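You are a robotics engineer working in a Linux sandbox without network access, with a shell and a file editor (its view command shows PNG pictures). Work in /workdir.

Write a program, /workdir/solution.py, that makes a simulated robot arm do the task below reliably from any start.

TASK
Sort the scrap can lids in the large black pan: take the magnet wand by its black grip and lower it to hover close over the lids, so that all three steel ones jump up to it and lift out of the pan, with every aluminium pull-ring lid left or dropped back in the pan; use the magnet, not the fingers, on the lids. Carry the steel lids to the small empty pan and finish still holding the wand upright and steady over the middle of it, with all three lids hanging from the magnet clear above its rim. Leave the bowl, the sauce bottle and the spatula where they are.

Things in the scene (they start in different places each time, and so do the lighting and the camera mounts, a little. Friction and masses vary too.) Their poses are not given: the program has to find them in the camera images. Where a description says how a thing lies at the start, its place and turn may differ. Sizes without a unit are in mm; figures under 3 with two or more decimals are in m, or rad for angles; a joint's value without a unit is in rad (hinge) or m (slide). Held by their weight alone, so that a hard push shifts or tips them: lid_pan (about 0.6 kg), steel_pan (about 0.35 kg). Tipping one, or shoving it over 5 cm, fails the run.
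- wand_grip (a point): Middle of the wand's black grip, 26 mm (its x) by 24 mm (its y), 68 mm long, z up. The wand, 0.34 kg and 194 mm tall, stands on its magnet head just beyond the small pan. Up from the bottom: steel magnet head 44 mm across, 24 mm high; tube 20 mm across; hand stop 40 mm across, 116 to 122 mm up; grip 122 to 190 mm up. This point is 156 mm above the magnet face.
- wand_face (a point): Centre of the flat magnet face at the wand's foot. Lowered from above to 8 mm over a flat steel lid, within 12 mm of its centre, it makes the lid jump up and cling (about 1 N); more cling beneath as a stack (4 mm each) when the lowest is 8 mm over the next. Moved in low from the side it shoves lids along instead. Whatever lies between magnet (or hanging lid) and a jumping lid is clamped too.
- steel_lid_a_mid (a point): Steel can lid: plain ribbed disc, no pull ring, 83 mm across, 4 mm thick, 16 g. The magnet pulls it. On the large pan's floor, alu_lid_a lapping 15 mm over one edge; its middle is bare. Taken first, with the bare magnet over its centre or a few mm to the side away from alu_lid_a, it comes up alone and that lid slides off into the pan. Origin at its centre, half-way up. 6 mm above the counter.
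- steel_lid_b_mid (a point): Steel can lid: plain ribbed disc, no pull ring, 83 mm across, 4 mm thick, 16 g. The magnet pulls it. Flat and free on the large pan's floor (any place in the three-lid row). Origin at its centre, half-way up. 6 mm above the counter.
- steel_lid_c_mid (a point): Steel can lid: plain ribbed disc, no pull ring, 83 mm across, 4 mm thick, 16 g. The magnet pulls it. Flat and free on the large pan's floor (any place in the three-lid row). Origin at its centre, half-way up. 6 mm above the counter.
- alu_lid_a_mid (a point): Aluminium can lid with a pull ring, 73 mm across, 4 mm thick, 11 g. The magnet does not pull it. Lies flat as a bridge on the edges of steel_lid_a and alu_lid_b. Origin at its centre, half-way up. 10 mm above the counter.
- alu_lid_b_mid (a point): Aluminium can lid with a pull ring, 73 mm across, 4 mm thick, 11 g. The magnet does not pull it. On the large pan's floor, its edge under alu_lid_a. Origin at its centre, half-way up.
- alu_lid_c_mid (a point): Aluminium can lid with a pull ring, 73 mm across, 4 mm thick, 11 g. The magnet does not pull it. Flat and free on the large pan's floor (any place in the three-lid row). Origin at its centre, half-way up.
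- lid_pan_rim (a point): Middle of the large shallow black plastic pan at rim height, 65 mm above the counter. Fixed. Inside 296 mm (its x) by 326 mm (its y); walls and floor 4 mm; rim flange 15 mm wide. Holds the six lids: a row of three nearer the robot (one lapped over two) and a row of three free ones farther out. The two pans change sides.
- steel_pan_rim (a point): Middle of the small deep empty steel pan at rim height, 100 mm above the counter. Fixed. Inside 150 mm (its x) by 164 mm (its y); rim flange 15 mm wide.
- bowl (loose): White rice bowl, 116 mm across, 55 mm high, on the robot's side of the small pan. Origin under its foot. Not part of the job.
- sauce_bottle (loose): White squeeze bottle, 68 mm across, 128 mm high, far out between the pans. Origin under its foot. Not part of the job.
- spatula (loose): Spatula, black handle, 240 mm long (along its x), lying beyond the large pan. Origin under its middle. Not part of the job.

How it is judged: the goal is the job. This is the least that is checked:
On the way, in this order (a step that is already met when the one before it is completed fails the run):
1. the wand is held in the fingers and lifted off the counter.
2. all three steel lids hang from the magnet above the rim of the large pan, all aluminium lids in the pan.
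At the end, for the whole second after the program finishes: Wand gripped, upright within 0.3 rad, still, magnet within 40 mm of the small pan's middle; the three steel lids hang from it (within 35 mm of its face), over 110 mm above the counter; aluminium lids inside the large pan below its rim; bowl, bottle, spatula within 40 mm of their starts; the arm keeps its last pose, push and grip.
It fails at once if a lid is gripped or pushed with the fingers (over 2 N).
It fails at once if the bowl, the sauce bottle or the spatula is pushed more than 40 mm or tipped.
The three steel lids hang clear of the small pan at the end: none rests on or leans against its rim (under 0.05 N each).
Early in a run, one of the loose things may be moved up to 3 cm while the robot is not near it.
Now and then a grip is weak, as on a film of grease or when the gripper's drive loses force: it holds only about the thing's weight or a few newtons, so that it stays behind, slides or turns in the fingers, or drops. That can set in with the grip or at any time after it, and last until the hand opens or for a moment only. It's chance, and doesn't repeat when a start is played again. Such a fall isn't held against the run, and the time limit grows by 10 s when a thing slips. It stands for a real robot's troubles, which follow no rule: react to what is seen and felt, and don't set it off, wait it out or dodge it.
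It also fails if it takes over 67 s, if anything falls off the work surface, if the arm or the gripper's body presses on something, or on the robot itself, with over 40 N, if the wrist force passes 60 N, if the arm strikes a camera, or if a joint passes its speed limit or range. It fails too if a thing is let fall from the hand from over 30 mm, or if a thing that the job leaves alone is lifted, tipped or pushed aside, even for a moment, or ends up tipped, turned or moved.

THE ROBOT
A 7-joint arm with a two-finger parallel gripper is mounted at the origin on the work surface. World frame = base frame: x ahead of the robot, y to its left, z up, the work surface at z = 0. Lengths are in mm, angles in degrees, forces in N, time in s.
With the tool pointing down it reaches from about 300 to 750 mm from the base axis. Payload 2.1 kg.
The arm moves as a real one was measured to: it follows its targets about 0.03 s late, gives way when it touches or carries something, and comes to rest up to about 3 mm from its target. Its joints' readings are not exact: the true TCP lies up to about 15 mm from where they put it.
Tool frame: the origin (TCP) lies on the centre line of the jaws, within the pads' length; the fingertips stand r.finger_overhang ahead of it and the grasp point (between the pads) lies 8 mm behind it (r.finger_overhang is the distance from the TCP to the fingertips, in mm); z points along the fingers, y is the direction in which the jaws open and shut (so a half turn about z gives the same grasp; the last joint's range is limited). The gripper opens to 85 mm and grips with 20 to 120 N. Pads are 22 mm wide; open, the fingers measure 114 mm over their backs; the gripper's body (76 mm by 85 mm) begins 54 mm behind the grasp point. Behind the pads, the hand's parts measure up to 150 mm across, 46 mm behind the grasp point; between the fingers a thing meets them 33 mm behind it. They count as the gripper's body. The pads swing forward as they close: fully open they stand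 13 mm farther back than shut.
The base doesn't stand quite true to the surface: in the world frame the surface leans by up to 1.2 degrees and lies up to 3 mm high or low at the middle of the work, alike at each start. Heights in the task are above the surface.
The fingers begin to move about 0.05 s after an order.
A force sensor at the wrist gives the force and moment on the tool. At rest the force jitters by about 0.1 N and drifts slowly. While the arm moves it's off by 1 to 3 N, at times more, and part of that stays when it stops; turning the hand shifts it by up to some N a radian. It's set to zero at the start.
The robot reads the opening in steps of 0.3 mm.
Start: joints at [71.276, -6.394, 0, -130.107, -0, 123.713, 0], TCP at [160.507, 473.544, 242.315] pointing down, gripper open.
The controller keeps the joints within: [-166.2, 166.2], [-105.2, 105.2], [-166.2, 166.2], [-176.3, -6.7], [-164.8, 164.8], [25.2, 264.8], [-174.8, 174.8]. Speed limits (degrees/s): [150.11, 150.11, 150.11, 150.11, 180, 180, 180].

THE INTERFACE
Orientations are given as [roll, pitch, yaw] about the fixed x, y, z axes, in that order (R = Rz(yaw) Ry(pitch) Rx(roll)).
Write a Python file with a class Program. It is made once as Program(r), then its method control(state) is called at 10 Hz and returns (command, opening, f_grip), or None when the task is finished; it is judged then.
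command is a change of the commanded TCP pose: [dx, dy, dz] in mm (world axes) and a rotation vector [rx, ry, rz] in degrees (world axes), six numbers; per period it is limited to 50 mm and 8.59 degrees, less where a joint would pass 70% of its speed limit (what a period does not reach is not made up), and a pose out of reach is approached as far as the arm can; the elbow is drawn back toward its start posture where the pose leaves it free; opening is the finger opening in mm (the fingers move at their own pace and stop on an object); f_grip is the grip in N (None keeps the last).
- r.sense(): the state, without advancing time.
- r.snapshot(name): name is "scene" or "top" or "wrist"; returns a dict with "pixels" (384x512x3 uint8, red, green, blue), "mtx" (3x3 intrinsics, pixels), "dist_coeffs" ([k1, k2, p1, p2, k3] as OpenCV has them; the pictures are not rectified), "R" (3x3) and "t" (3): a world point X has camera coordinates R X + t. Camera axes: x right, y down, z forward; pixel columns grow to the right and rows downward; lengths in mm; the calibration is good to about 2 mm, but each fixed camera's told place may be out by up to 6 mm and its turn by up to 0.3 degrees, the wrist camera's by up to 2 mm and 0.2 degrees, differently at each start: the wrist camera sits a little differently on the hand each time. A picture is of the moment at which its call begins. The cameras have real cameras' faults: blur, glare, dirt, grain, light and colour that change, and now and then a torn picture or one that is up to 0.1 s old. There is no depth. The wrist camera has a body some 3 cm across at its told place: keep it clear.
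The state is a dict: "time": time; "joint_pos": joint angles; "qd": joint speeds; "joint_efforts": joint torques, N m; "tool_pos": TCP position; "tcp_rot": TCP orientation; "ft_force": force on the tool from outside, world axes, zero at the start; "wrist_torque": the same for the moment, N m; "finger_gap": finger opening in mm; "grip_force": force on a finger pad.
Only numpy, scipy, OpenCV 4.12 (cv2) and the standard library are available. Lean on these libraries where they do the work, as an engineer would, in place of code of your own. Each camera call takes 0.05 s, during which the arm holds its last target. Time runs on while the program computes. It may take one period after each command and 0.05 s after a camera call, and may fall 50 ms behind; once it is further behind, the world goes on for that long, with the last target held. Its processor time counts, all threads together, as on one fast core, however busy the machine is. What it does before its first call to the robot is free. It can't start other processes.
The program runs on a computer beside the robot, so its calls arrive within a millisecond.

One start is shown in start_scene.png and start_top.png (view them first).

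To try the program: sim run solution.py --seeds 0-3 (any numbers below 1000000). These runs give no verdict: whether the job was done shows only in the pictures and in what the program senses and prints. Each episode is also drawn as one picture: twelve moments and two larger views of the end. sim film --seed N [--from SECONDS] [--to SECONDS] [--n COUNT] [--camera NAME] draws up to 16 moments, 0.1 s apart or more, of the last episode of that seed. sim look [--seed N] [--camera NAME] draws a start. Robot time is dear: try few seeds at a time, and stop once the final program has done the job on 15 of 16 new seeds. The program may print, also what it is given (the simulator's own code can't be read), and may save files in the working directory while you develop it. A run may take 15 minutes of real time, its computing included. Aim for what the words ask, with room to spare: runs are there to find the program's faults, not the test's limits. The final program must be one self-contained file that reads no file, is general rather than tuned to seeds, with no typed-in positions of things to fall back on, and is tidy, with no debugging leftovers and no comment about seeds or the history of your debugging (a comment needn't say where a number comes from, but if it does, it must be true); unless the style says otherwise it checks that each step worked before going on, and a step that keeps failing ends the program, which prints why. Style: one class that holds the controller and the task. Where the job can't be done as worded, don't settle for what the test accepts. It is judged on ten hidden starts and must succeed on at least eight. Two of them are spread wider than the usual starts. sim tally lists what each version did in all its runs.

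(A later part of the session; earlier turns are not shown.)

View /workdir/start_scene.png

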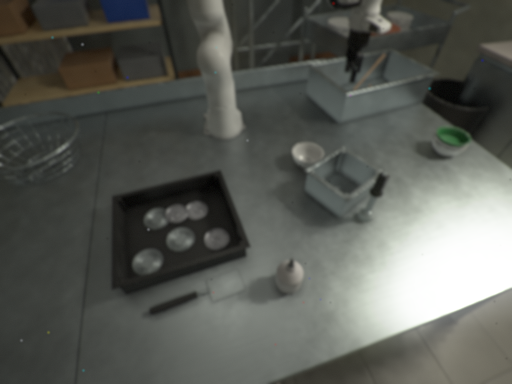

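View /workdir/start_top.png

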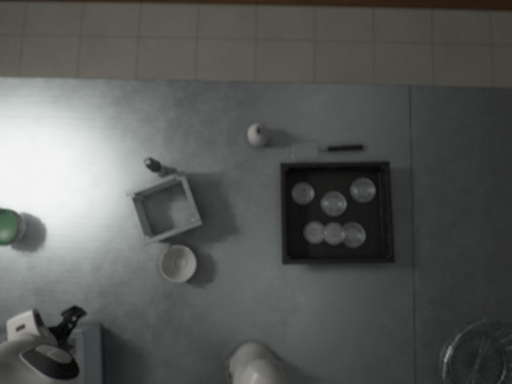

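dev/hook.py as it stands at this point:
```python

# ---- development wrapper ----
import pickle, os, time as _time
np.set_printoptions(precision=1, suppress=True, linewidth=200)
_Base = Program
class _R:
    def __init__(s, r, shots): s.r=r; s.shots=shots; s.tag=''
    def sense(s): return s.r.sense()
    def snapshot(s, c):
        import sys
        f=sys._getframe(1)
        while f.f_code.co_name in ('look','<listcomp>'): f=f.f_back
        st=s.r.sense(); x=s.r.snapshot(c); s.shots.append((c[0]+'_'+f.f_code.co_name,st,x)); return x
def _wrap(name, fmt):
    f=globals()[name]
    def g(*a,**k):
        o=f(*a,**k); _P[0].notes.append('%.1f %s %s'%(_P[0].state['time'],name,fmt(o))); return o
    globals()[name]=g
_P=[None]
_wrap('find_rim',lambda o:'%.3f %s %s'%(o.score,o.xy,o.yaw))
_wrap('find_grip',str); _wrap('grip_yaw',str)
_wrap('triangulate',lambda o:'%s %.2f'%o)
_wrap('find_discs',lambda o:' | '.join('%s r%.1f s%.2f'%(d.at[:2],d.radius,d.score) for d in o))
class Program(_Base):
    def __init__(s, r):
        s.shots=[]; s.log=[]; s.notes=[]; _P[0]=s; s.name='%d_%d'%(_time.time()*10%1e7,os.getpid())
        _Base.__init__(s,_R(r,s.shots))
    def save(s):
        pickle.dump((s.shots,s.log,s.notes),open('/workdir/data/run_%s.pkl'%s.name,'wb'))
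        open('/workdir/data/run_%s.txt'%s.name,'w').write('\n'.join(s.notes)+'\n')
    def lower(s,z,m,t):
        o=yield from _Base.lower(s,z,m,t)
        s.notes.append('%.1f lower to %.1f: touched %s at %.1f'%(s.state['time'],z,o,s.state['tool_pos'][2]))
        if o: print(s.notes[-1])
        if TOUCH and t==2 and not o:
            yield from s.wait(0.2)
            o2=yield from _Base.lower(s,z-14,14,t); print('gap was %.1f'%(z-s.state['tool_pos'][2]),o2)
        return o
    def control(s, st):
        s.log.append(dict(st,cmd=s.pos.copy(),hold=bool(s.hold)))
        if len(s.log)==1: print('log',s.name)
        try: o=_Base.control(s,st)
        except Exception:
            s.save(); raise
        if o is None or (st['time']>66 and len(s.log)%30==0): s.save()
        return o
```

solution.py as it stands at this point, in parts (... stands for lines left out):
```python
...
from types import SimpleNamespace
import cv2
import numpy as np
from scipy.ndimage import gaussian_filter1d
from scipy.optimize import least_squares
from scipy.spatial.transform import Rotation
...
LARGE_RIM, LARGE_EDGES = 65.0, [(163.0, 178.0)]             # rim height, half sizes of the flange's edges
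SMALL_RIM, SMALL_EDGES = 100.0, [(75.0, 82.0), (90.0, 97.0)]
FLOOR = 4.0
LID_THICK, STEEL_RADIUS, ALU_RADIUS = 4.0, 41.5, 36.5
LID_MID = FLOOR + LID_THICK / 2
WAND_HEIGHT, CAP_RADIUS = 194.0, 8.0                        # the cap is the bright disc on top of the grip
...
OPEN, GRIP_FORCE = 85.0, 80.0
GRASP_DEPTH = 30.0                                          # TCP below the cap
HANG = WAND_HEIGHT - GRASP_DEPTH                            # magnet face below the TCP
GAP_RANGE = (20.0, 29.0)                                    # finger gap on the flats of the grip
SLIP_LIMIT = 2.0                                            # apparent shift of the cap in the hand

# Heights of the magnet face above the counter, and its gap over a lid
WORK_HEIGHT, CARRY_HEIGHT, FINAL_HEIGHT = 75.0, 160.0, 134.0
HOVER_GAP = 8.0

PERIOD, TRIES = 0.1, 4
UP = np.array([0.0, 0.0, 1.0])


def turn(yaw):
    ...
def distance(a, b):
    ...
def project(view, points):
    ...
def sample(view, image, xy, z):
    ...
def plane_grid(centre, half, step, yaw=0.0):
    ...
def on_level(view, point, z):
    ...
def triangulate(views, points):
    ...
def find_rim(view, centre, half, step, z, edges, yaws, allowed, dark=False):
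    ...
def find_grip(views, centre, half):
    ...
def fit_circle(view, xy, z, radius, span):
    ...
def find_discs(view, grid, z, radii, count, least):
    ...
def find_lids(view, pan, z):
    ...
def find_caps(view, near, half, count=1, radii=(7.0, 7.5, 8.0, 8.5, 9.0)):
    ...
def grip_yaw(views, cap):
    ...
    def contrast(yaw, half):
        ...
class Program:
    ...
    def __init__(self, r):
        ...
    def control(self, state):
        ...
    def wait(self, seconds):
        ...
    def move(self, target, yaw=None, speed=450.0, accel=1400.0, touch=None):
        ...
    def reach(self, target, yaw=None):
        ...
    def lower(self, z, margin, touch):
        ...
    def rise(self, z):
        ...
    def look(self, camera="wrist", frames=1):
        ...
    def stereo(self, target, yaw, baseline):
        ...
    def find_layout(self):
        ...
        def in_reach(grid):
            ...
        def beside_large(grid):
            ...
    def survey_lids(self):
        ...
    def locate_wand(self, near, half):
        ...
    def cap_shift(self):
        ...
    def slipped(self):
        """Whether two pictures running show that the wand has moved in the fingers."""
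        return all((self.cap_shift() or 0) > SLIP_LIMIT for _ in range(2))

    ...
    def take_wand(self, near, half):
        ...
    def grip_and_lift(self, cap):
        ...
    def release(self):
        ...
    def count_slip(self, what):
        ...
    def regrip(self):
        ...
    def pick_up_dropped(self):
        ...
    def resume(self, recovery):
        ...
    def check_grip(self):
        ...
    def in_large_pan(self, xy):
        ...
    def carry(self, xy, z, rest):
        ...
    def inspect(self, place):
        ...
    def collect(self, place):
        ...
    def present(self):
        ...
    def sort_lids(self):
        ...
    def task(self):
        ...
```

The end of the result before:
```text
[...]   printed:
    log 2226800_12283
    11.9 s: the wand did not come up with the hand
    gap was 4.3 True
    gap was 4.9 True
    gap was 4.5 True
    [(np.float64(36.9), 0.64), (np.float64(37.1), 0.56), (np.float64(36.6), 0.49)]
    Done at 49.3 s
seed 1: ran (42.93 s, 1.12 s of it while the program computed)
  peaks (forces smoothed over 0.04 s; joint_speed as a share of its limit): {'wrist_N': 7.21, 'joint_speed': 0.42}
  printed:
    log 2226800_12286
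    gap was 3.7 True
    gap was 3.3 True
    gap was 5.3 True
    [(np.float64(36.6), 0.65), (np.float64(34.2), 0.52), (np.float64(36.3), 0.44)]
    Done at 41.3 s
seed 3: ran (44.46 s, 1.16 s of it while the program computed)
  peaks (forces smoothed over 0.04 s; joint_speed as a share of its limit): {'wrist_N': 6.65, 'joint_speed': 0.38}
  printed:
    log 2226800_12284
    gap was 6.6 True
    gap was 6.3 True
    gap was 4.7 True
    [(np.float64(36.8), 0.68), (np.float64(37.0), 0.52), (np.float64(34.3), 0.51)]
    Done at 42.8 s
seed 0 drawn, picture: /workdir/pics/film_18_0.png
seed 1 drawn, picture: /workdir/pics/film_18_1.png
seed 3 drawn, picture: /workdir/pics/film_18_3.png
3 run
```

```bash
cd /workdir; cat data/run_2226800_12283.txt | cut -c1-260; cat > dev/lg.py <<'E'
import pickle,sys,numpy as np
np.set_printoptions(precision=1, suppress=True, linewidth=200)
sh,log,n=pickle.load(open('data/run_%s.pkl'%sys.argv[1],'rb'))
for s in log:
    if float(sys.argv[2])<=s['time']<=float(sys.argv[3]): print('%.2f'%s['time'],s['tool_pos'],s['ft_force'],(s['wrist_torque']*100),'gap %.1f F %.1f'%(s['finger_gap'],s['grip_force']),s['hold'])
E
python3 dev/lg.py 2226800_12283 10 13
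```

View /workdir/pics/film_18_0.png

```text
0.0 find_rim 0.033 [510.5 130. ] -9.0
0.0 find_rim 0.058 [ 497.9 -282.1] -5.0
0.0 find_grip [ 624.9 -275.1]
4.8 find_discs [603.4 219.4] r37.1 s0.83 | [585.7 120.7] r42.1 s0.77 | [572.   22.2] r42.1 s0.77 | [434.3 142.6] r37.4 s0.69 | [439.7 206.7] r36.8 s0.68 | [429.7  79.6] r41.8 s0.57
4.8 find_discs [602.7 218.4] r37.1 s0.79 | [585.  120.2] r42.3 s0.76 | [571.3  22. ] r42.3 s0.75 | [429.   79.5] r42.0 s0.62 | [433.8 143.5] r37.8 s0.55 | [439.  206.2] r37.4 s0.53
4.8 triangulate [604.1 219.5   2.7] 0.23
4.8 triangulate [585.8 120.4   4.2] 0.30
4.8 triangulate [571.9  21.9   4.9] 0.33
4.8 triangulate [434.2 143.    8.5] 0.29
4.8 triangulate [439.2 206.7   4.1] 0.27
4.8 triangulate [429.3  79.5   5.2] 0.32
7.9 find_discs [ 640.8 -279.1] r8.0 s0.76 | [ 610.2 -246.8] r6.9 s0.40
7.9 find_discs [ 640.6 -277.7] r8.0 s0.75
7.9 triangulate [ 639.3 -277.8  197.6] 0.32
7.9 grip_yaw 15
9.3 find_discs [ 639.1 -276.3] r7.9 s0.77
11.2 find_discs [ 639.3 -275.4] r7.9 s0.67
12.8 lower to 167.6: touched False at 168.6
16.6 find_discs [ 638.5 -275.3] r7.9 s0.76
16.6 find_discs [ 639.2 -275.6] r7.9 s0.76 | [ 630.4 -259.3] r8.1 s0.42
16.6 triangulate [ 638.8 -275.4  197.7] 0.37
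16.6 grip_yaw 15
18.0 find_discs [ 638.7 -273.8] r7.9 s0.77
19.9 find_discs [ 638.9 -272.9] r7.9 s0.68
20.6 find_discs [ 638.9 -272.9] r7.9 s0.68
21.8 find_discs [ 638.9 -272.9] r7.9 s0.70
24.2 find_discs [ 639.  -272.9] r8.0 s0.77
25.1 find_discs [ 638.9 -272.9] r8.0 s0.77
25.1 find_discs [436.2 143.4] r37.8 s0.66 | [430.8  79.8] r42.2 s0.61 | [440.1 207.5] r37.2 s0.58 | [574.6  22.2] r42.9 s0.45
25.1 find_discs [ 639.  -272.9] r7.9 s0.77
26.3 find_discs [ 639.  -272.9] r8.0 s0.76
26.7 find_discs [ 639.  -272.9] r8.0 s0.76
28.0 lower to 179.2: touched False at 178.8
29.6 find_discs [ 639.  -272.9] r8.0 s0.76
30.6 find_discs [ 639.  -272.9] r7.9 s0.77
30.9 find_discs [ 639.  -272.9] r8.0 s0.77
30.9 find_discs [440.7 208.2] r37.4 s0.50 | [438.1 151.5] r37.2 s0.46 | [575.   22.8] r42.9 s0.46
30.9 find_discs [ 639. -273.] r8.0 s0.77
32.2 find_discs [ 639. -273.] r7.9 s0.69
32.6 find_discs [ 638.9 -273. ] r8.0 s0.69
32.6 find_discs [571.1  21.2] r42.5 s0.74 | [602.5 219.2] r37.5 s0.70
32.6 find_discs [ 638.9 -273. ] r8.0 s0.69
33.8 find_discs [ 638.9 -273. ] r8.0 s0.70
34.1 find_discs [ 638.9 -273. ] r8.0 s0.70
35.5 lower to 182.9: touched False at 182.2
37.1 find_discs [ 638.9 -272.9] r7.9 s0.70
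38.0 find_discs [ 638.8 -273. ] r8.0 s0.69
38.4 find_discs [ 638.8 -273. ] r8.0 s0.69
38.4 find_discs [602.6 218.9] r37.5 s0.68
38.4 find_discs [ 638.8 -273. ] r8.0 s0.69
39.5 find_discs [ 638.9 -273. ] r8.0 s0.70
39.9 find_discs [ 638.9 -273. ] r8.0 s0.70
39.9 find_discs [584.2 120.9] r42.4 s0.75 | [601.5 219.9] r37.6 s0.58
39.9 find_discs [ 638.9 -273. ] r8.0 s0.70
41.0 find_discs [ 638.9 -273. ] r8.0 s0.69
41.4 find_discs [ 638.8 -273. ] r8.0 s0.69
42.6 lower to 186.2: touched False at 185.4
44.2 find_discs [ 638.8 -273. ] r8.0 s0.69
45.2 find_discs [ 638.9 -273. ] r8.0 s0.69
45.5 find_discs [ 639. -273.] r8.0 s0.70
45.5 find_discs [601.4 219.9] r37.6 s0.57
46.6 find_discs [ 638.9 -272.9] r8.0 s0.70
48.2 find_discs [ 638.9 -273. ] r8.0 s0.70
48.5 find_discs [ 638.9 -272.9] r7.9 s0.70
48.5 find_rim 0.077 [ 502.6 -289.4] -6.5
49.3 find_discs [ 638.9 -272.9] r7.9 s0.70
49.3 find_discs [597.4 218.1] r36.9 s0.64 | [432.5 152.3] r37.1 s0.56 | [435.5 207.4] r36.6 s0.49
10.07 [ 639.1 -275.5  174.5] [ 1.6 -0.7 -0.7] [-2.3 -6.7 -2.6] gap 85.1 F 0.0 False
10.18 [ 639.1 -275.7  168.2] [ 1.6 -1.2 -0.6] [-3.6 -7.7 -1.1] gap 85.1 F 0.0 False
10.28 [ 639.1 -275.7  166.9] [ 1.7 -1.7  0.1] [ -5.3 -11.   -1.8] gap 85.1 F 0.0 False
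10.38 [ 639.3 -275.6  167.1] [ 1.7 -1.4  0.2] [-3.  -7.7 -0.5] gap 85.1 F 0.0 False
10.47 [ 639.3 -275.7  167.1] [ 1.7 -1.4  0.1] [-3.1 -7.9 -2. ] gap 79.5 F 0.0 False
10.57 [ 639.3 -275.7  167.1] [ 1.5 -1.3  0. ] [-3.3 -6.6 -2.1] gap 65.8 F 0.0 False
10.68 [ 639.3 -275.7  167.1] [ 1.6 -1.3  0.1] [-3.7 -7.9 -1.5] gap 51.2 F 0.0 False
10.78 [ 639.3 -275.7  167.1] [ 1.7 -1.3  0.2] [-3.1 -8.8 -2.2] gap 35.6 F 0.0 False
10.88 [ 639.8 -276.3  167.7] [ 0.9 -0.3 -1.1] [64.9 16.8 -2.3] gap 23.2 F 78.5 False
10.97 [ 639.6 -276.   167.4] [ 1.7 -1.2  1.6] [-0.2 -2.7 -2.3] gap 23.2 F 79.0 False
11.07 [ 639.6 -276.1  167.4] [ 1.6 -1.2  0.2] [-14.3  -8.7  -2.2] gap 23.2 F 79.7 False
11.18 [ 639.5 -276.   167.3] [ 1.4 -1.5 -0.9] [-18.1  -9.5  -1.5] gap 23.8 F 10.9 False
11.43 [ 639.6 -276.   167.4] [ 1.5 -1.5 -1.5] [-14.6  -7.7  -0.8] gap 23.8 F 9.4 True
11.53 [ 640.1 -276.   169.9] [ 1.5 -1.1 -2.3] [-1.3 -6.4 -2. ] gap 23.8 F 9.1 True
11.62 [ 640.2 -275.9  177.6] [ 1.4 -1.4 -0.5] [-3.6 -8.1 -2.1] gap 23.8 F 6.8 True
11.72 [ 639.7 -275.8  184.2] [ 1.9 -1.4  0.8] [ -9.2 -11.2  -2. ] gap 23.8 F 6.8 True
11.82 [ 639.4 -275.8  184.1] [ 1.7 -1.3  1. ] [-13.5 -14.2  -1. ] gap 23.8 F 9.4 True
11.93 [ 639.2 -275.8  183.2] [ 2.1 -1.4  0.7] [-15.9 -15.1  -2. ] gap 23.8 F 9.8 True
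12.03 [ 639.2 -275.8  183.2] [ 2.1 -1.4  0.2] [-18.1 -14.8  -1.8] gap 23.8 F 9.7 True
12.12 [ 639.2 -275.8  182.9] [ 2.2 -1.4  1.3] [-15.4 -14.3  -0.9] gap 23.8 F 9.9 True
12.22 [ 639.2 -275.8  181. ] [ 1.7 -1.3  1.5] [-18.4 -14.   -0.7] gap 23.8 F 10.5 True
12.32 [ 639.2 -275.9  178.1] [ 1.6 -1.   1.2] [-17.9 -11.4  -1.2] gap 23.8 F 11.5 True
12.43 [ 639.3 -275.9  176.1] [ 1.6 -1.3  1. ] [-20.8 -12.   -2. ] gap 23.8 F 10.8 True
12.53 [ 639.2 -275.9  174.5] [ 1.8 -1.2  1.1] [-21.5 -12.8  -1.4] gap 23.8 F 9.5 True
12.62 [ 639.2 -276.   172.4] [ 1.7 -1.4  1. ] [-22.3 -13.8  -1.6] gap 23.8 F 9.5 True
12.72 [ 639.2 -276.   170.2] [ 1.7 -1.4  1.1] [-21.5 -13.7  -1.3] gap 23.8 F 9.5 True
12.82 [ 639.3 -276.   168.6] [ 1.9 -1.4  0.9] [-20.6 -13.1  -1.2] gap 23.8 F 9.4 True
12.93 [ 639.2 -275.8  168.1] [ 1.6 -1.3  0.1] [-0.8 -6.3 -2.2] gap 29.7 F 0.0 False
```

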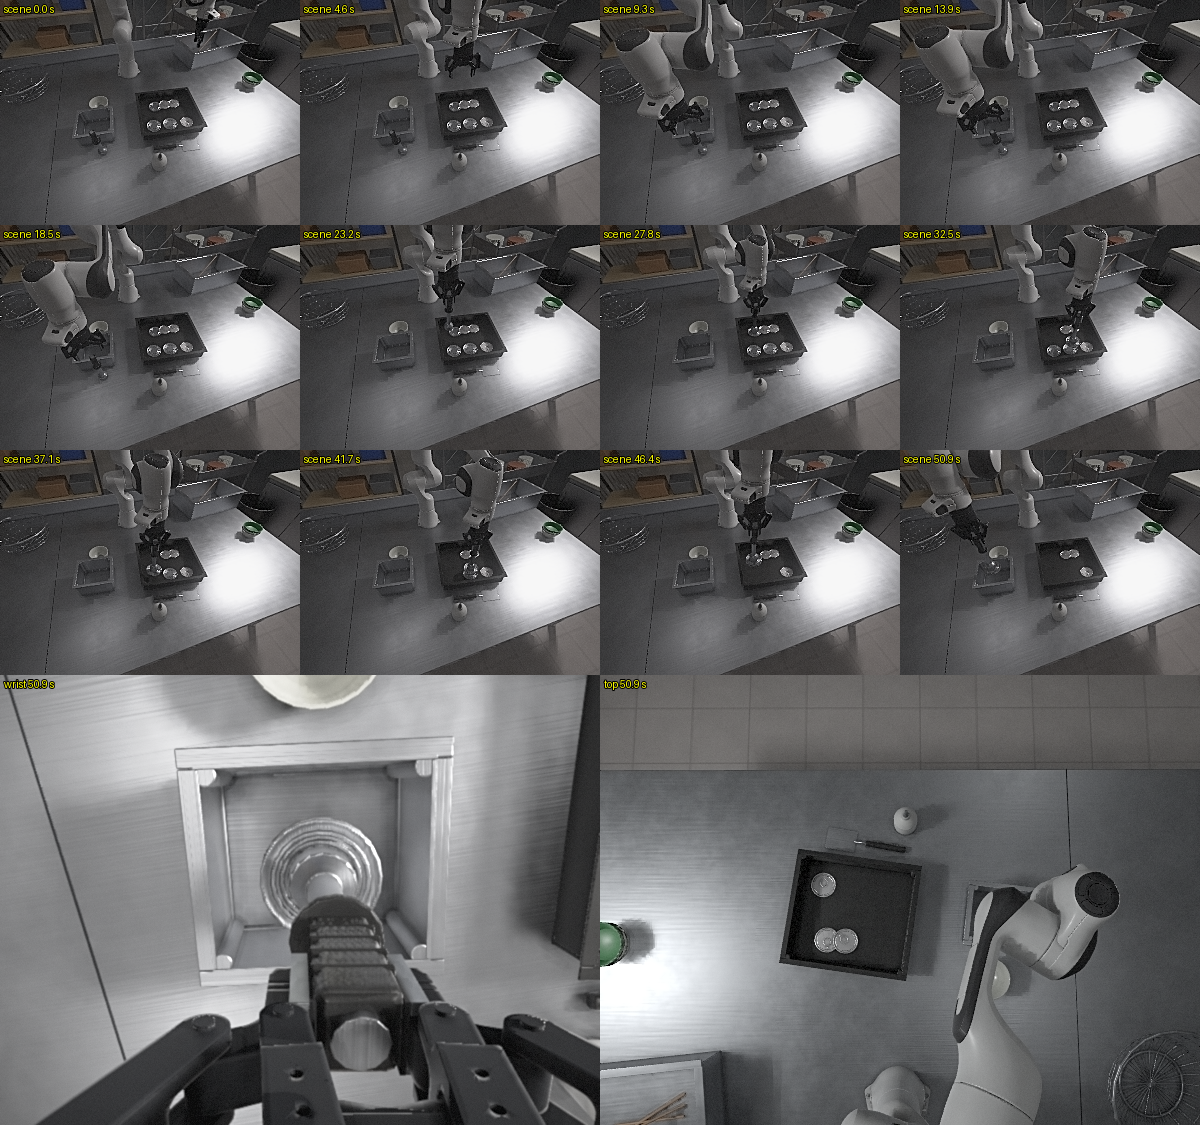

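```bash
cd /workdir; python3 - <<'E'
s=open('solution.py').read()
s=s.replace('''        """Whether two pictures running show that the wand has moved in the fingers."""
        return all(''','''        """Whether the grip has lost its force, or two pictures running show the wand moved in the fingers."""
        if self.state["grip_force"] < GRIP_FORCE / 2:
            return True
        return all(''')
s=s.replace("HOVER_GAP = 8.0","HOVER_GAP = 9.5")
open('solution.py','w').write(s)
h=open('dev/hook.py').read()
h=h.replace("        if o is None or","""        if DROP and o is not None:
            if not hasattr(s,'td') and s.hold and DROP(s,st): s.td=st['time']; print('emulated drop at %.1f'%s.td, st['tool_pos'])
            if hasattr(s,'td') and st['time']<s.td+0.25: o=(o[0],27.0,o[2])
        if o is None or""")
open('dev/hook.py','w').write(h)
E
mk(){ (cat solution.py dev/hook.py; echo "TOUCH=False"; echo "DROP=$2") > dev/$1.py; }
mk d1 "lambda s,st: s.stack==0 and st['tool_pos'][2]>315 and distance(s.pos,s.rest)>130"
mk d2 "lambda s,st: s.stack==2 and s.todo and st['tool_pos'][2]>230 and 40<distance(s.pos,s.todo[0])<70"
mk d3 "lambda s,st: s.stack==3 and distance(s.pos,s.small.xy)<190"
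sim run dev/d1.py --seeds 4-5; sim run dev/d2.py --seeds 6-6; sim run dev/d3.py --seeds 7-7
```

```text
seed 4: ran (26.09 s, 1.89 s of it while the program computed)
  peaks (forces smoothed over 0.04 s; joint_speed as a share of its limit): {'wrist_N': 6.17, 'joint_speed': 0.35}
  printed:
    log 2227900_30077
    emulated drop at 15.8 [622.9 134.9 323.4]
    16.3 s: the wand has dropped
    Stopped at 24.2 s: the wand is not found standing, or does not stay in the fingers
seed 5: ran (35.53 s, 1.83 s of it while the program computed)
  peaks (forces smoothed over 0.04 s; joint_speed as a share of its limit): {'wrist_N': 5.04, 'joint_speed': 0.43}
  printed:
    log 2227901_30078
    13.7 s: the wand has slid in the fingers
    16.6 lower to 155.6: touched True at 170.2
    emulated drop at 25.3 [629.7  76.8 324. ]
    25.8 s: the wand has dropped
    Stopped at 33.6 s: the wand is not found standing, or does not stay in the fingers
seed 4 drawn, picture: /workdir/pics/film_20_4.png
seed 5 drawn, picture: /workdir/pics/film_20_5.png
2 run
seed 6: stopped at 63.76 s: the program stopped with an error, or used up its computing time (63.76 s, 1.46 s of it while the program computed)
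  peaks (forces smoothed over 0.04 s; joint_speed as a share of its limit): {'wrist_N': 6.12, 'joint_speed': 0.41}
  printed:
    Traceback (most recent call last):
      File "/workdir/dev/d2.py", line 569, in control
        if o is None or (st['time']>66 and len(s.log)%30==0): s.save()
                                                              ~~~~~~^^
      File "/workdir/dev/d2.py", line 550, in save
        pickle.dump((s.shots,s.log,s.notes),open('/workdir/data/run_%s.pkl'%s.name,'wb'))
        ~~~~~~~~~~~^^^^^^^^^^^^^^^^^^^^^^^^^^^^^^^^^^^^^^^^^^^^^^^^^^^^^^^^^^^^^^^^^^^^^^
    OSError: [Errno 27] File too large
    log 2228399_5682
    11.5 s: the wand did not come up with the hand
    12.4 lower to 168.3: touched True at 172.5
    19.2 s: the wand did not come up with the hand
    emulated drop at 45.0 [615.3 143.1 235.4]
    45.5 s: the wand has dropped
    [(np.float64(37.1), 0.68), (np.float64(37.2), 0.55), (np.float64(38.2), 0.52)]
    Done at 63.6 s
seed 6 drawn, picture: /workdir/pics/film_21_6.png
1 run
seed 7: ran (51.96 s, 2.16 s of it while the program computed)
  peaks (forces smoothed over 0.04 s; joint_speed as a share of its limit): {'wrist_N': 8.56, 'joint_speed': 0.38}
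  printed:
    log 2229344_13971
    26.4 lower to 188.0: touched True at 235.0
    emulated drop at 41.8 [525.2 -90.3 323.7]
    42.2 s: the wand has dropped
    Stopped at 50.1 s: the wand is not found standing, or does not stay in the fingers
seed 7 drawn, picture: /workdir/pics/film_22_7.png
1 run
```

View /workdir/pics/film_20_4.png

View /workdir/pics/film_20_5.png

View /workdir/pics/film_22_7.png

```bash
cd /workdir; python3 dev/lg.py 2227901_30078 10.5 17; grep -E "^1[1-4]\." data/run_2227901_30078.txt;  python3 dev/lg.py 2229344_13971 25.5 27; ls -la data | tail; ulimit -f
```

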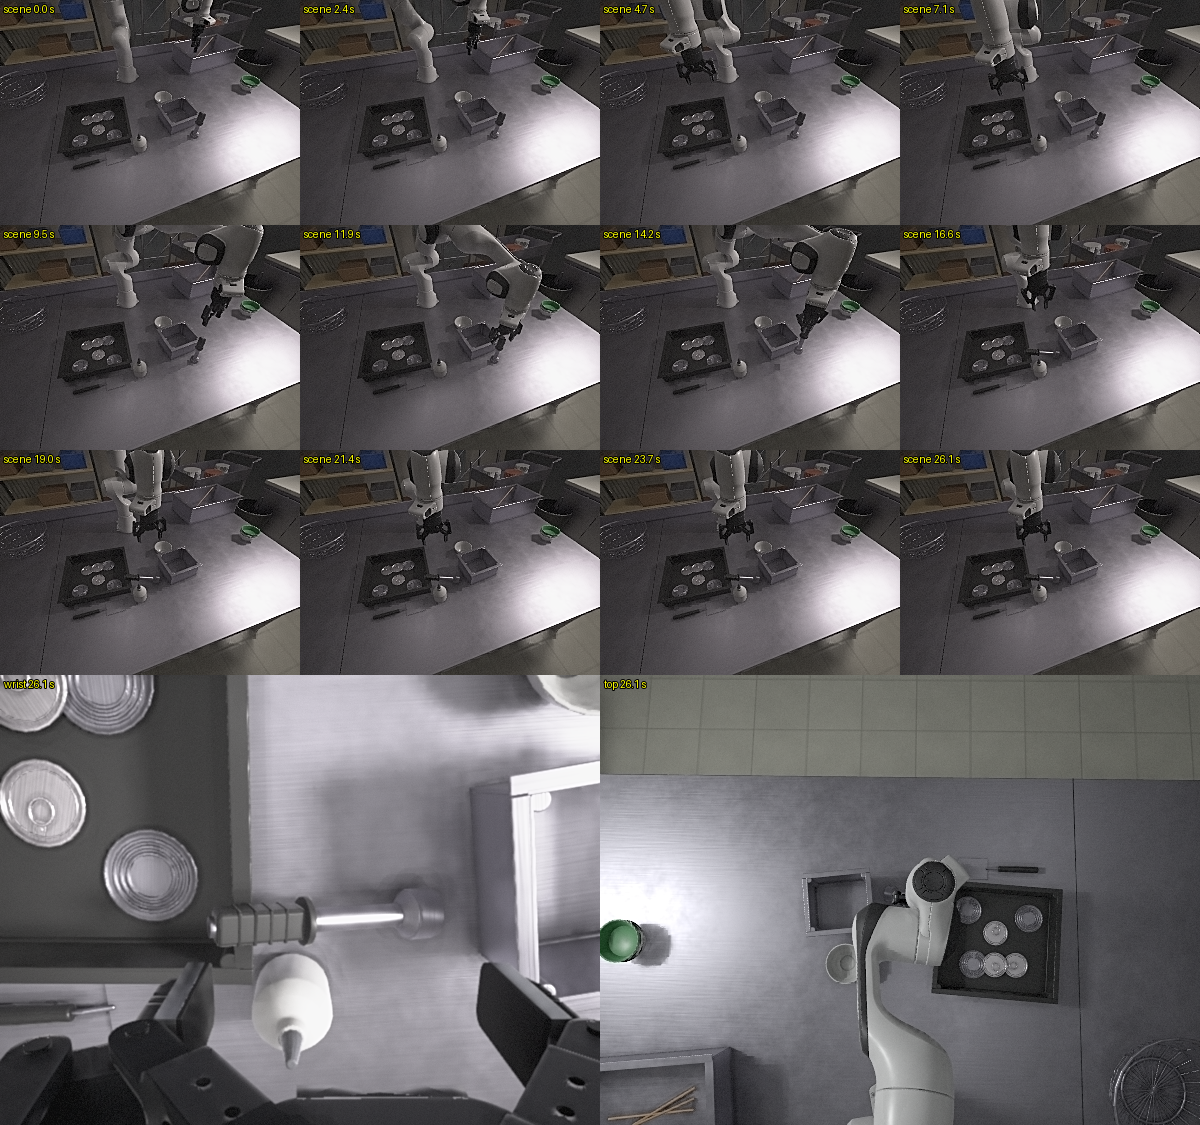

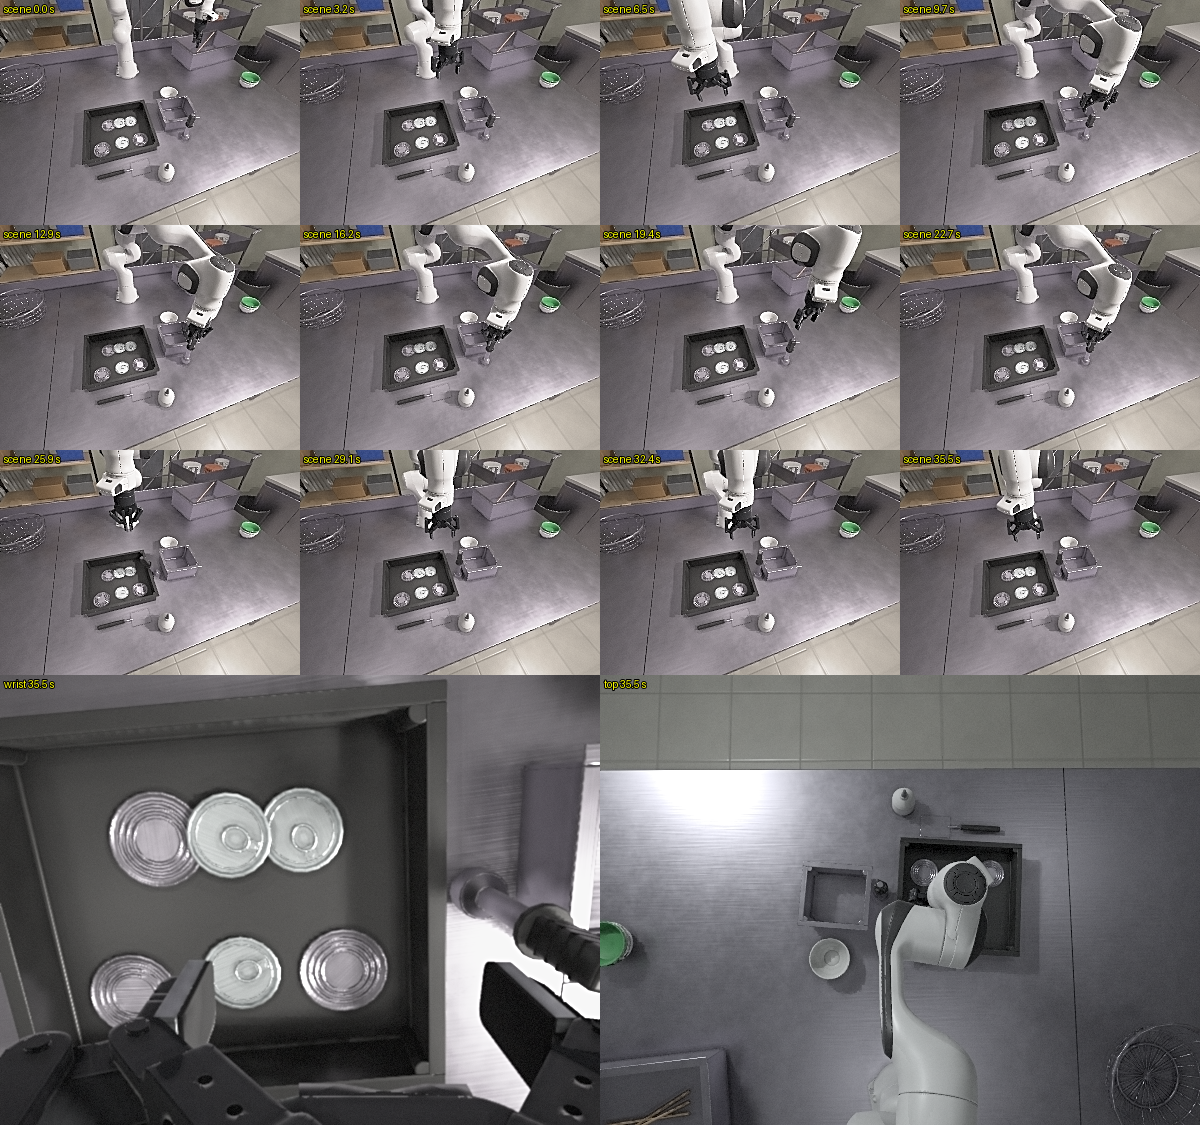

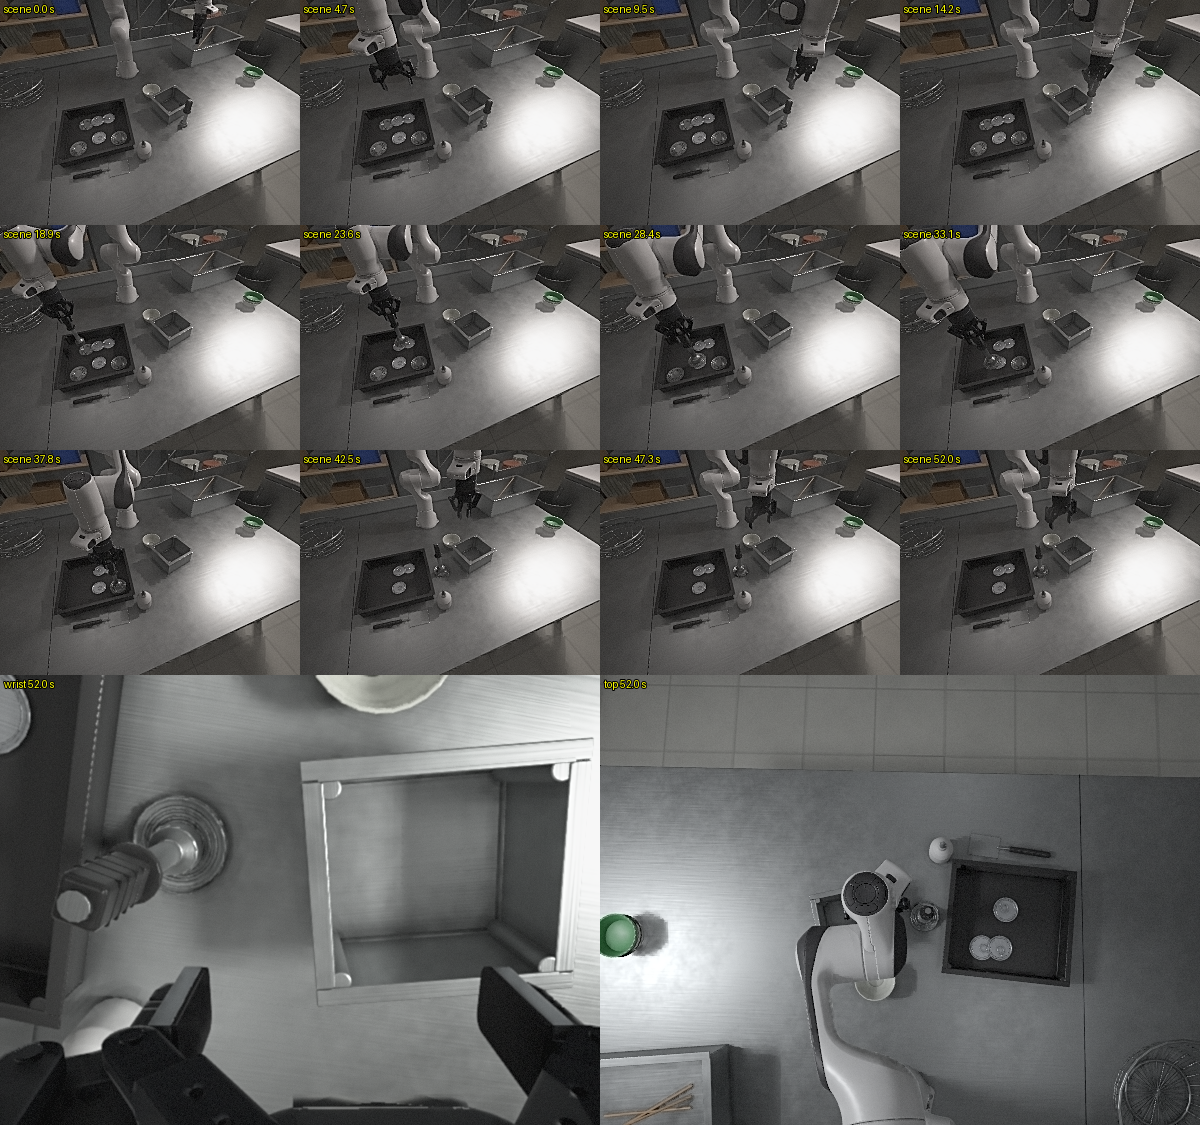

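```text
10.54 [688.6 163.1 198.2] [ 1.4 -0.8  0.4] [ -2.5 -12.7  -3.4] gap 85.1 F 0.0 False
10.64 [688.9 163.3 182.3] [ 1.4  0.  -0.6] [  0.8 -12.7  -3.3] gap 85.1 F 0.0 False
10.74 [689.1 163.4 170.3] [ 1.3 -0.  -0.6] [  2.1 -11.7  -4.1] gap 85.1 F 0.0 False
10.84 [689.1 163.3 164.1] [ 1.1 -0.4 -0.6] [  2.1 -11.5  -2.8] gap 85.1 F 0.0 False
10.94 [689.2 163.3 162.8] [ 1.4 -0.8  0.2] [  0.3 -15.1  -3.8] gap 85.1 F 0.0 False
11.04 [689.3 163.4 163. ] [ 1.3 -0.6  0.3] [  0.7 -13.2  -3.6] gap 85.1 F 0.0 False
11.14 [689.3 163.4 163. ] [ 1.4 -0.6  0.1] [  0.5 -13.8  -3.3] gap 79.5 F 0.0 False
11.24 [689.3 163.4 162.9] [ 1.5 -0.7 -0.1] [  0.  -13.4  -4.3] gap 65.8 F 0.0 False
11.34 [689.3 163.4 162.9] [ 1.4 -0.7  0. ] [ -0.6 -12.7  -4. ] gap 51.2 F 0.0 False
11.44 [689.3 163.4 162.9] [ 1.5 -0.6  0. ] [ -0.  -14.3  -4.2] gap 35.6 F 0.0 False
11.54 [689.6 163.1 163.5] [ 1.7 -0.2 -1.3] [ 39.5 -23.7  -5.1] gap 23.2 F 78.3 False
11.64 [689.4 163.1 163.2] [ 0.9 -0.5 -1.9] [ 5.4 -9.4 -4.9] gap 23.2 F 78.4 False
11.74 [689.3 163.3 163.1] [ 1.3 -0.6 -0.9] [ -6.2 -16.7  -3.2] gap 23.2 F 78.6 False
11.84 [689.3 163.3 163.1] [ 1.3 -0.6 -0.4] [ -5.5 -15.2  -2.7] gap 23.2 F 78.6 False
12.09 [689.4 163.3 163.2] [ 1.2 -0.6 -1.7] [ -7.1 -13.1  -3.2] gap 23.2 F 78.6 True
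12.19 [689.7 163.5 164.7] [ 1.4 -0.6 -3.8] [  2.1 -12.7  -4.1] gap 23.2 F 78.5 True
12.29 [690.  163.6 171.5] [ 1.2 -0.3 -3.2] [ -0.1 -13.2  -2.7] gap 23.2 F 78.5 True
12.39 [689.6 163.5 178.4] [ 1.6 -0.9 -1.3] [ -2.8 -14.5  -4.6] gap 23.2 F 78.5 True
12.49 [689.  163.3 178.5] [ 1.3 -0.4 -2.4] [  0.5 -16.1  -3.9] gap 23.2 F 78.5 True
12.59 [688.4 163.2 176.3] [ 1.  -0.8 -3.1] [-0.8 -8.8 -3. ] gap 23.2 F 78.5 True
12.74 [689.  163.4 176.6] [ 1.1 -0.4 -2.8] [  1.3 -10.5  -3.4] gap 23.2 F 78.5 True
12.84 [689.9 163.6 179.1] [ 1.2 -0.4 -3.9] [  0.4 -13.9  -2.8] gap 23.2 F 78.5 True
12.94 [690.3 163.6 188.1] [ 1.4 -0.9 -4.7] [ -1.1 -15.4  -3.8] gap 23.2 F 78.4 True
13.04 [690.3 163.7 206.2] [ 1.  -0.5 -4.1] [  0.2 -14.9  -3.3] gap 23.2 F 78.4 True
13.14 [690.1 163.7 230.4] [ 0.9  0.3 -3.4] [ -0.1 -14.8  -3.1] gap 23.2 F 78.4 True
13.24 [689.6 163.6 255.8] [ 1.5 -0.3 -3.4] [ -1.9 -13.8  -3.4] gap 23.2 F 78.4 True
13.34 [689.5 163.6 279.7] [ 1.2 -0.  -2.6] [ -1.2 -12.7  -2.7] gap 23.5 F 34.3 True
13.44 [689.5 163.6 300.4] [ 1.4 -0.1 -4.6] [  2.1 -18.5  -2.9] gap 23.0 F 83.4 True
13.54 [688.6 163.4 314.8] [ 0.8 -0.8 -1.6] [-2.6 -9.9 -3.6] gap 23.0 F 83.0 True
13.64 [688.5 163.3 322.4] [ 1.  -0.6 -1.9] [ -1.5 -13.1  -3.1] gap 23.0 F 83.0 True
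13.74 [688.9 163.4 323.2] [ 1.3 -1.  -2.5] [ -3.3 -13.   -3.1] gap 23.0 F 83.0 True
13.99 [689.2 163.5 321.7] [ 1.2 -0.8 -2.4] [ -0.8 -11.2  -3.4] gap 23.0 F 83.0 True
14.09 [689.3 163.5 321.9] [ 1.1 -0.9 -2.8] [ -1.6 -12.9  -3. ] gap 23.0 F 83.0 True
14.19 [689.2 163.4 321.7] [ 1.2 -0.6 -2.4] [ -0.6 -15.2  -2.6] gap 23.0 F 83.0 True
14.29 [688.8 163.3 319.7] [ 1.3 -0.7 -2.6] [ -2.3 -11.6  -2.9] gap 23.0 F 83.0 True
14.39 [689.  163.4 315. ] [ 1.5 -0.8 -2.4] [ -1.2 -14.3  -4.4] gap 23.0 F 83.0 True
14.49 [689.2 163.4 307.7] [ 1.2 -0.6 -2.4] [  0.7 -13.2  -3.1] gap 23.0 F 83.0 True
14.59 [689.2 163.4 298.5] [ 1.5 -0.7 -2.6] [  1.1 -14.4  -4.7] gap 23.0 F 83.1 True
14.69 [689.1 163.4 287.4] [ 1.3 -0.9 -2. ] [ -1.1 -12.6  -3. ] gap 23.0 F 83.1 True
14.79 [688.9 163.3 274.7] [ 1.2 -1.  -2.6] [ -0.4 -13.6  -4.1] gap 23.0 F 83.1 True
14.89 [688.8 163.3 260.7] [ 0.7 -0.9 -2.7] [  0.8 -12.4  -3.1] gap 23.0 F 83.1 True
14.99 [688.8 163.3 246.1] [ 1.5 -0.2 -2.5] [ -1.5 -13.   -2.9] gap 23.0 F 83.1 True
15.09 [688.7 163.3 231.8] [ 1.   0.2 -3. ] [ -0.9 -12.8  -3.4] gap 23.0 F 83.1 True
15.19 [688.7 163.3 218.3] [ 0.2 -0.6 -2.6] [  0.2 -12.4  -1.7] gap 23.0 F 83.1 True
15.29 [688.6 163.3 206.3] [ 0.7 -1.1 -3.5] [ -1.  -13.5  -3.3] gap 23.0 F 83.1 True
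15.39 [688.6 163.2 196. ] [ 1.1 -0.7 -3.6] [ -1.  -13.1  -2.7] gap 23.0 F 83.1 True
15.49 [688.7 163.2 187.9] [ 0.6 -0.8 -3.3] [ -1.  -12.4  -2.8] gap 23.0 F 83.1 True
15.59 [688.7 163.2 182.3] [ 0.9 -0.6 -3.3] [  1.  -14.4  -3.8] gap 23.0 F 83.1 True
15.69 [688.7 163.3 178.9] [ 1.3 -0.9 -3.1] [ -0.7 -13.1  -2.9] gap 23.0 F 83.1 True
15.79 [688.7 163.3 177.5] [ 1.2 -0.6 -3. ] [  0.9 -13.9  -3.6] gap 23.0 F 83.1 True
15.89 [688.7 163.3 177.3] [ 1.1 -0.5 -2.7] [  1.  -14.1  -3.7] gap 23.0 F 83.1 True
15.99 [688.7 163.3 177.3] [ 1.1 -0.5 -2.7] [  0.4 -14.3  -2.9] gap 23.0 F 83.1 True
16.09 [688.6 163.3 176.8] [ 1.2 -0.5 -2.1] [  1.4 -13.1  -3.6] gap 23.0 F 83.1 True
16.19 [688.5 163.2 174.6] [ 1.2 -0.7 -2.9] [ -1.4 -13.1  -3.7] gap 23.0 F 83.1 True
16.29 [688.6 163.2 171.7] [ 1.4 -0.6 -3. ] [ -0.2 -13.7  -3.3] gap 23.0 F 83.1 True
16.39 [688.9 163.4 170.5] [ 2.2 -0.5 -2.3] [  5.7 -38.5  -3.1] gap 23.0 F 83.2 True
16.49 [689.1 163.4 170.3] [ 1.1 -0.7  2.3] [-5.6  1.4 -4.6] gap 23.0 F 83.8 True
16.59 [689.1 163.5 170.2] [ 0.6 -0.6  5. ] [-10.8  23.   -4.2] gap 23.0 F 84.3 True
16.69 [688.8 163.4 169.2] [ 1.3 -0.6  0.6] [  0.2 -14.2  -3.1] gap 28.8 F 0.0 False
16.79 [689.  163.3 166.4] [ 0.8 -0.9  0.1] [ -0.2 -11.1  -3.1] gap 43.7 F 0.0 False
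16.89 [689.2 163.3 166.1] [ 0.9 -0.9  0.4] [  0.1 -10.3  -2.7] gap 58.5 F 0.0 False
16.99 [689.4 163.5 166.4] [ 1.1 -0.7  0.3] [  0.5 -11.   -2.8] gap 72.8 F 0.0 False
11.8 find_discs [689.5 164. ] r7.7 s0.69
12.6 find_discs [689.3 163.9] r7.6 s0.64
13.7 find_discs [685.  163.3] r7.2 s0.77
13.7 find_discs [684.9 163.3] r7.2 s0.77
13.7 find_discs [684.9 163.4] r7.2 s0.77
25.53 [ 560.2 -378.9  237. ] [-0.5 -1.4 -3.1] [ 1.2  1.  -1.9] gap 23.2 F 79.0 True
25.63 [ 561.3 -395.7  237.4] [-0.2 -2.1 -3.5] [-17.7  -3.7  -0.5] gap 23.2 F 79.0 True
25.73 [ 562.1 -405.2  237.5] [-0.2 -2.6 -3.7] [-19.9  -2.3  -0.5] gap 23.2 F 79.0 True
25.83 [ 562.8 -407.3  237.5] [-0.3 -1.4 -4.1] [-9.1 -5.3 -0.3] gap 23.2 F 79.0 True
25.98 [ 563.5 -406.2  237.7] [-0.3 -0.7 -3.8] [-0.1 -5.1 -0. ] gap 23.2 F 79.0 True
26.08 [ 563.5 -406.2  237.7] [-0.4 -1.  -3.7] [-2.9 -4.1 -0.6] gap 23.2 F 79.0 True
26.18 [ 563.4 -406.2  237.7] [-0.5 -0.9 -3.9] [-2.9 -2.6  0.6] gap 23.2 F 79.0 True
26.33 [ 563.4 -406.2  237.6] [-0.5 -0.9 -3.5] [-4.  -4.2 -0.1] gap 23.2 F 79.0 True
26.43 [ 562.8 -405.7  235. ] [-1.   1.4 16.8] [80.2 35.9 -4.3] gap 23.2 F 82.1 True
26.53 [ 563.8 -405.9  235.2] [-1.1  0.1  6.8] [28.8 44.9 -2.9] gap 23.2 F 80.3 True
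26.63 [ 563.7 -405.9  235.2] [-1.   0.1  6.9] [35.3 40.7 -3.2] gap 23.2 F 80.3 True
26.73 [ 563.7 -406.   235.2] [-1.   0.1  6.9] [32.7 43.2 -3.1] gap 23.2 F 80.3 True
26.83 [ 563.7 -406.   235.3] [-1.  -0.2  4.4] [25.2 40.3 -3.1] gap 23.2 F 80.3 True
26.93 [ 563.5 -406.1  235.8] [-0.2 -1.4 -3.2] [-11.7   1.5  -1.6] gap 23.2 F 79.5 True
-rw-r--r-- 1 agent agent  4132370 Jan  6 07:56 start_2.pkl
-rw-r--r-- 1 agent agent  4132370 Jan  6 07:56 start_3.pkl
-rw-r--r-- 1 agent agent  4132370 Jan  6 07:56 start_4.pkl
-rw-r--r-- 1 agent agent  4132370 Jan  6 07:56 start_5.pkl
-rw-r--r-- 1 agent agent  4132370 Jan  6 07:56 start_6.pkl
-rw-r--r-- 1 agent agent  4132370 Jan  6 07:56 start_7.pkl
-rw-r--r-- 1 agent agent  4132370 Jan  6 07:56 start_8.pkl
-rw-r--r-- 1 agent agent  4132370 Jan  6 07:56 start_9.pkl
-rw-r--r-- 1 agent agent  4788234 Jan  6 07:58 surv_0.pkl
-rw-r--r-- 1 agent agent  4795068 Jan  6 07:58 surv_1.pkl
unlimited
```

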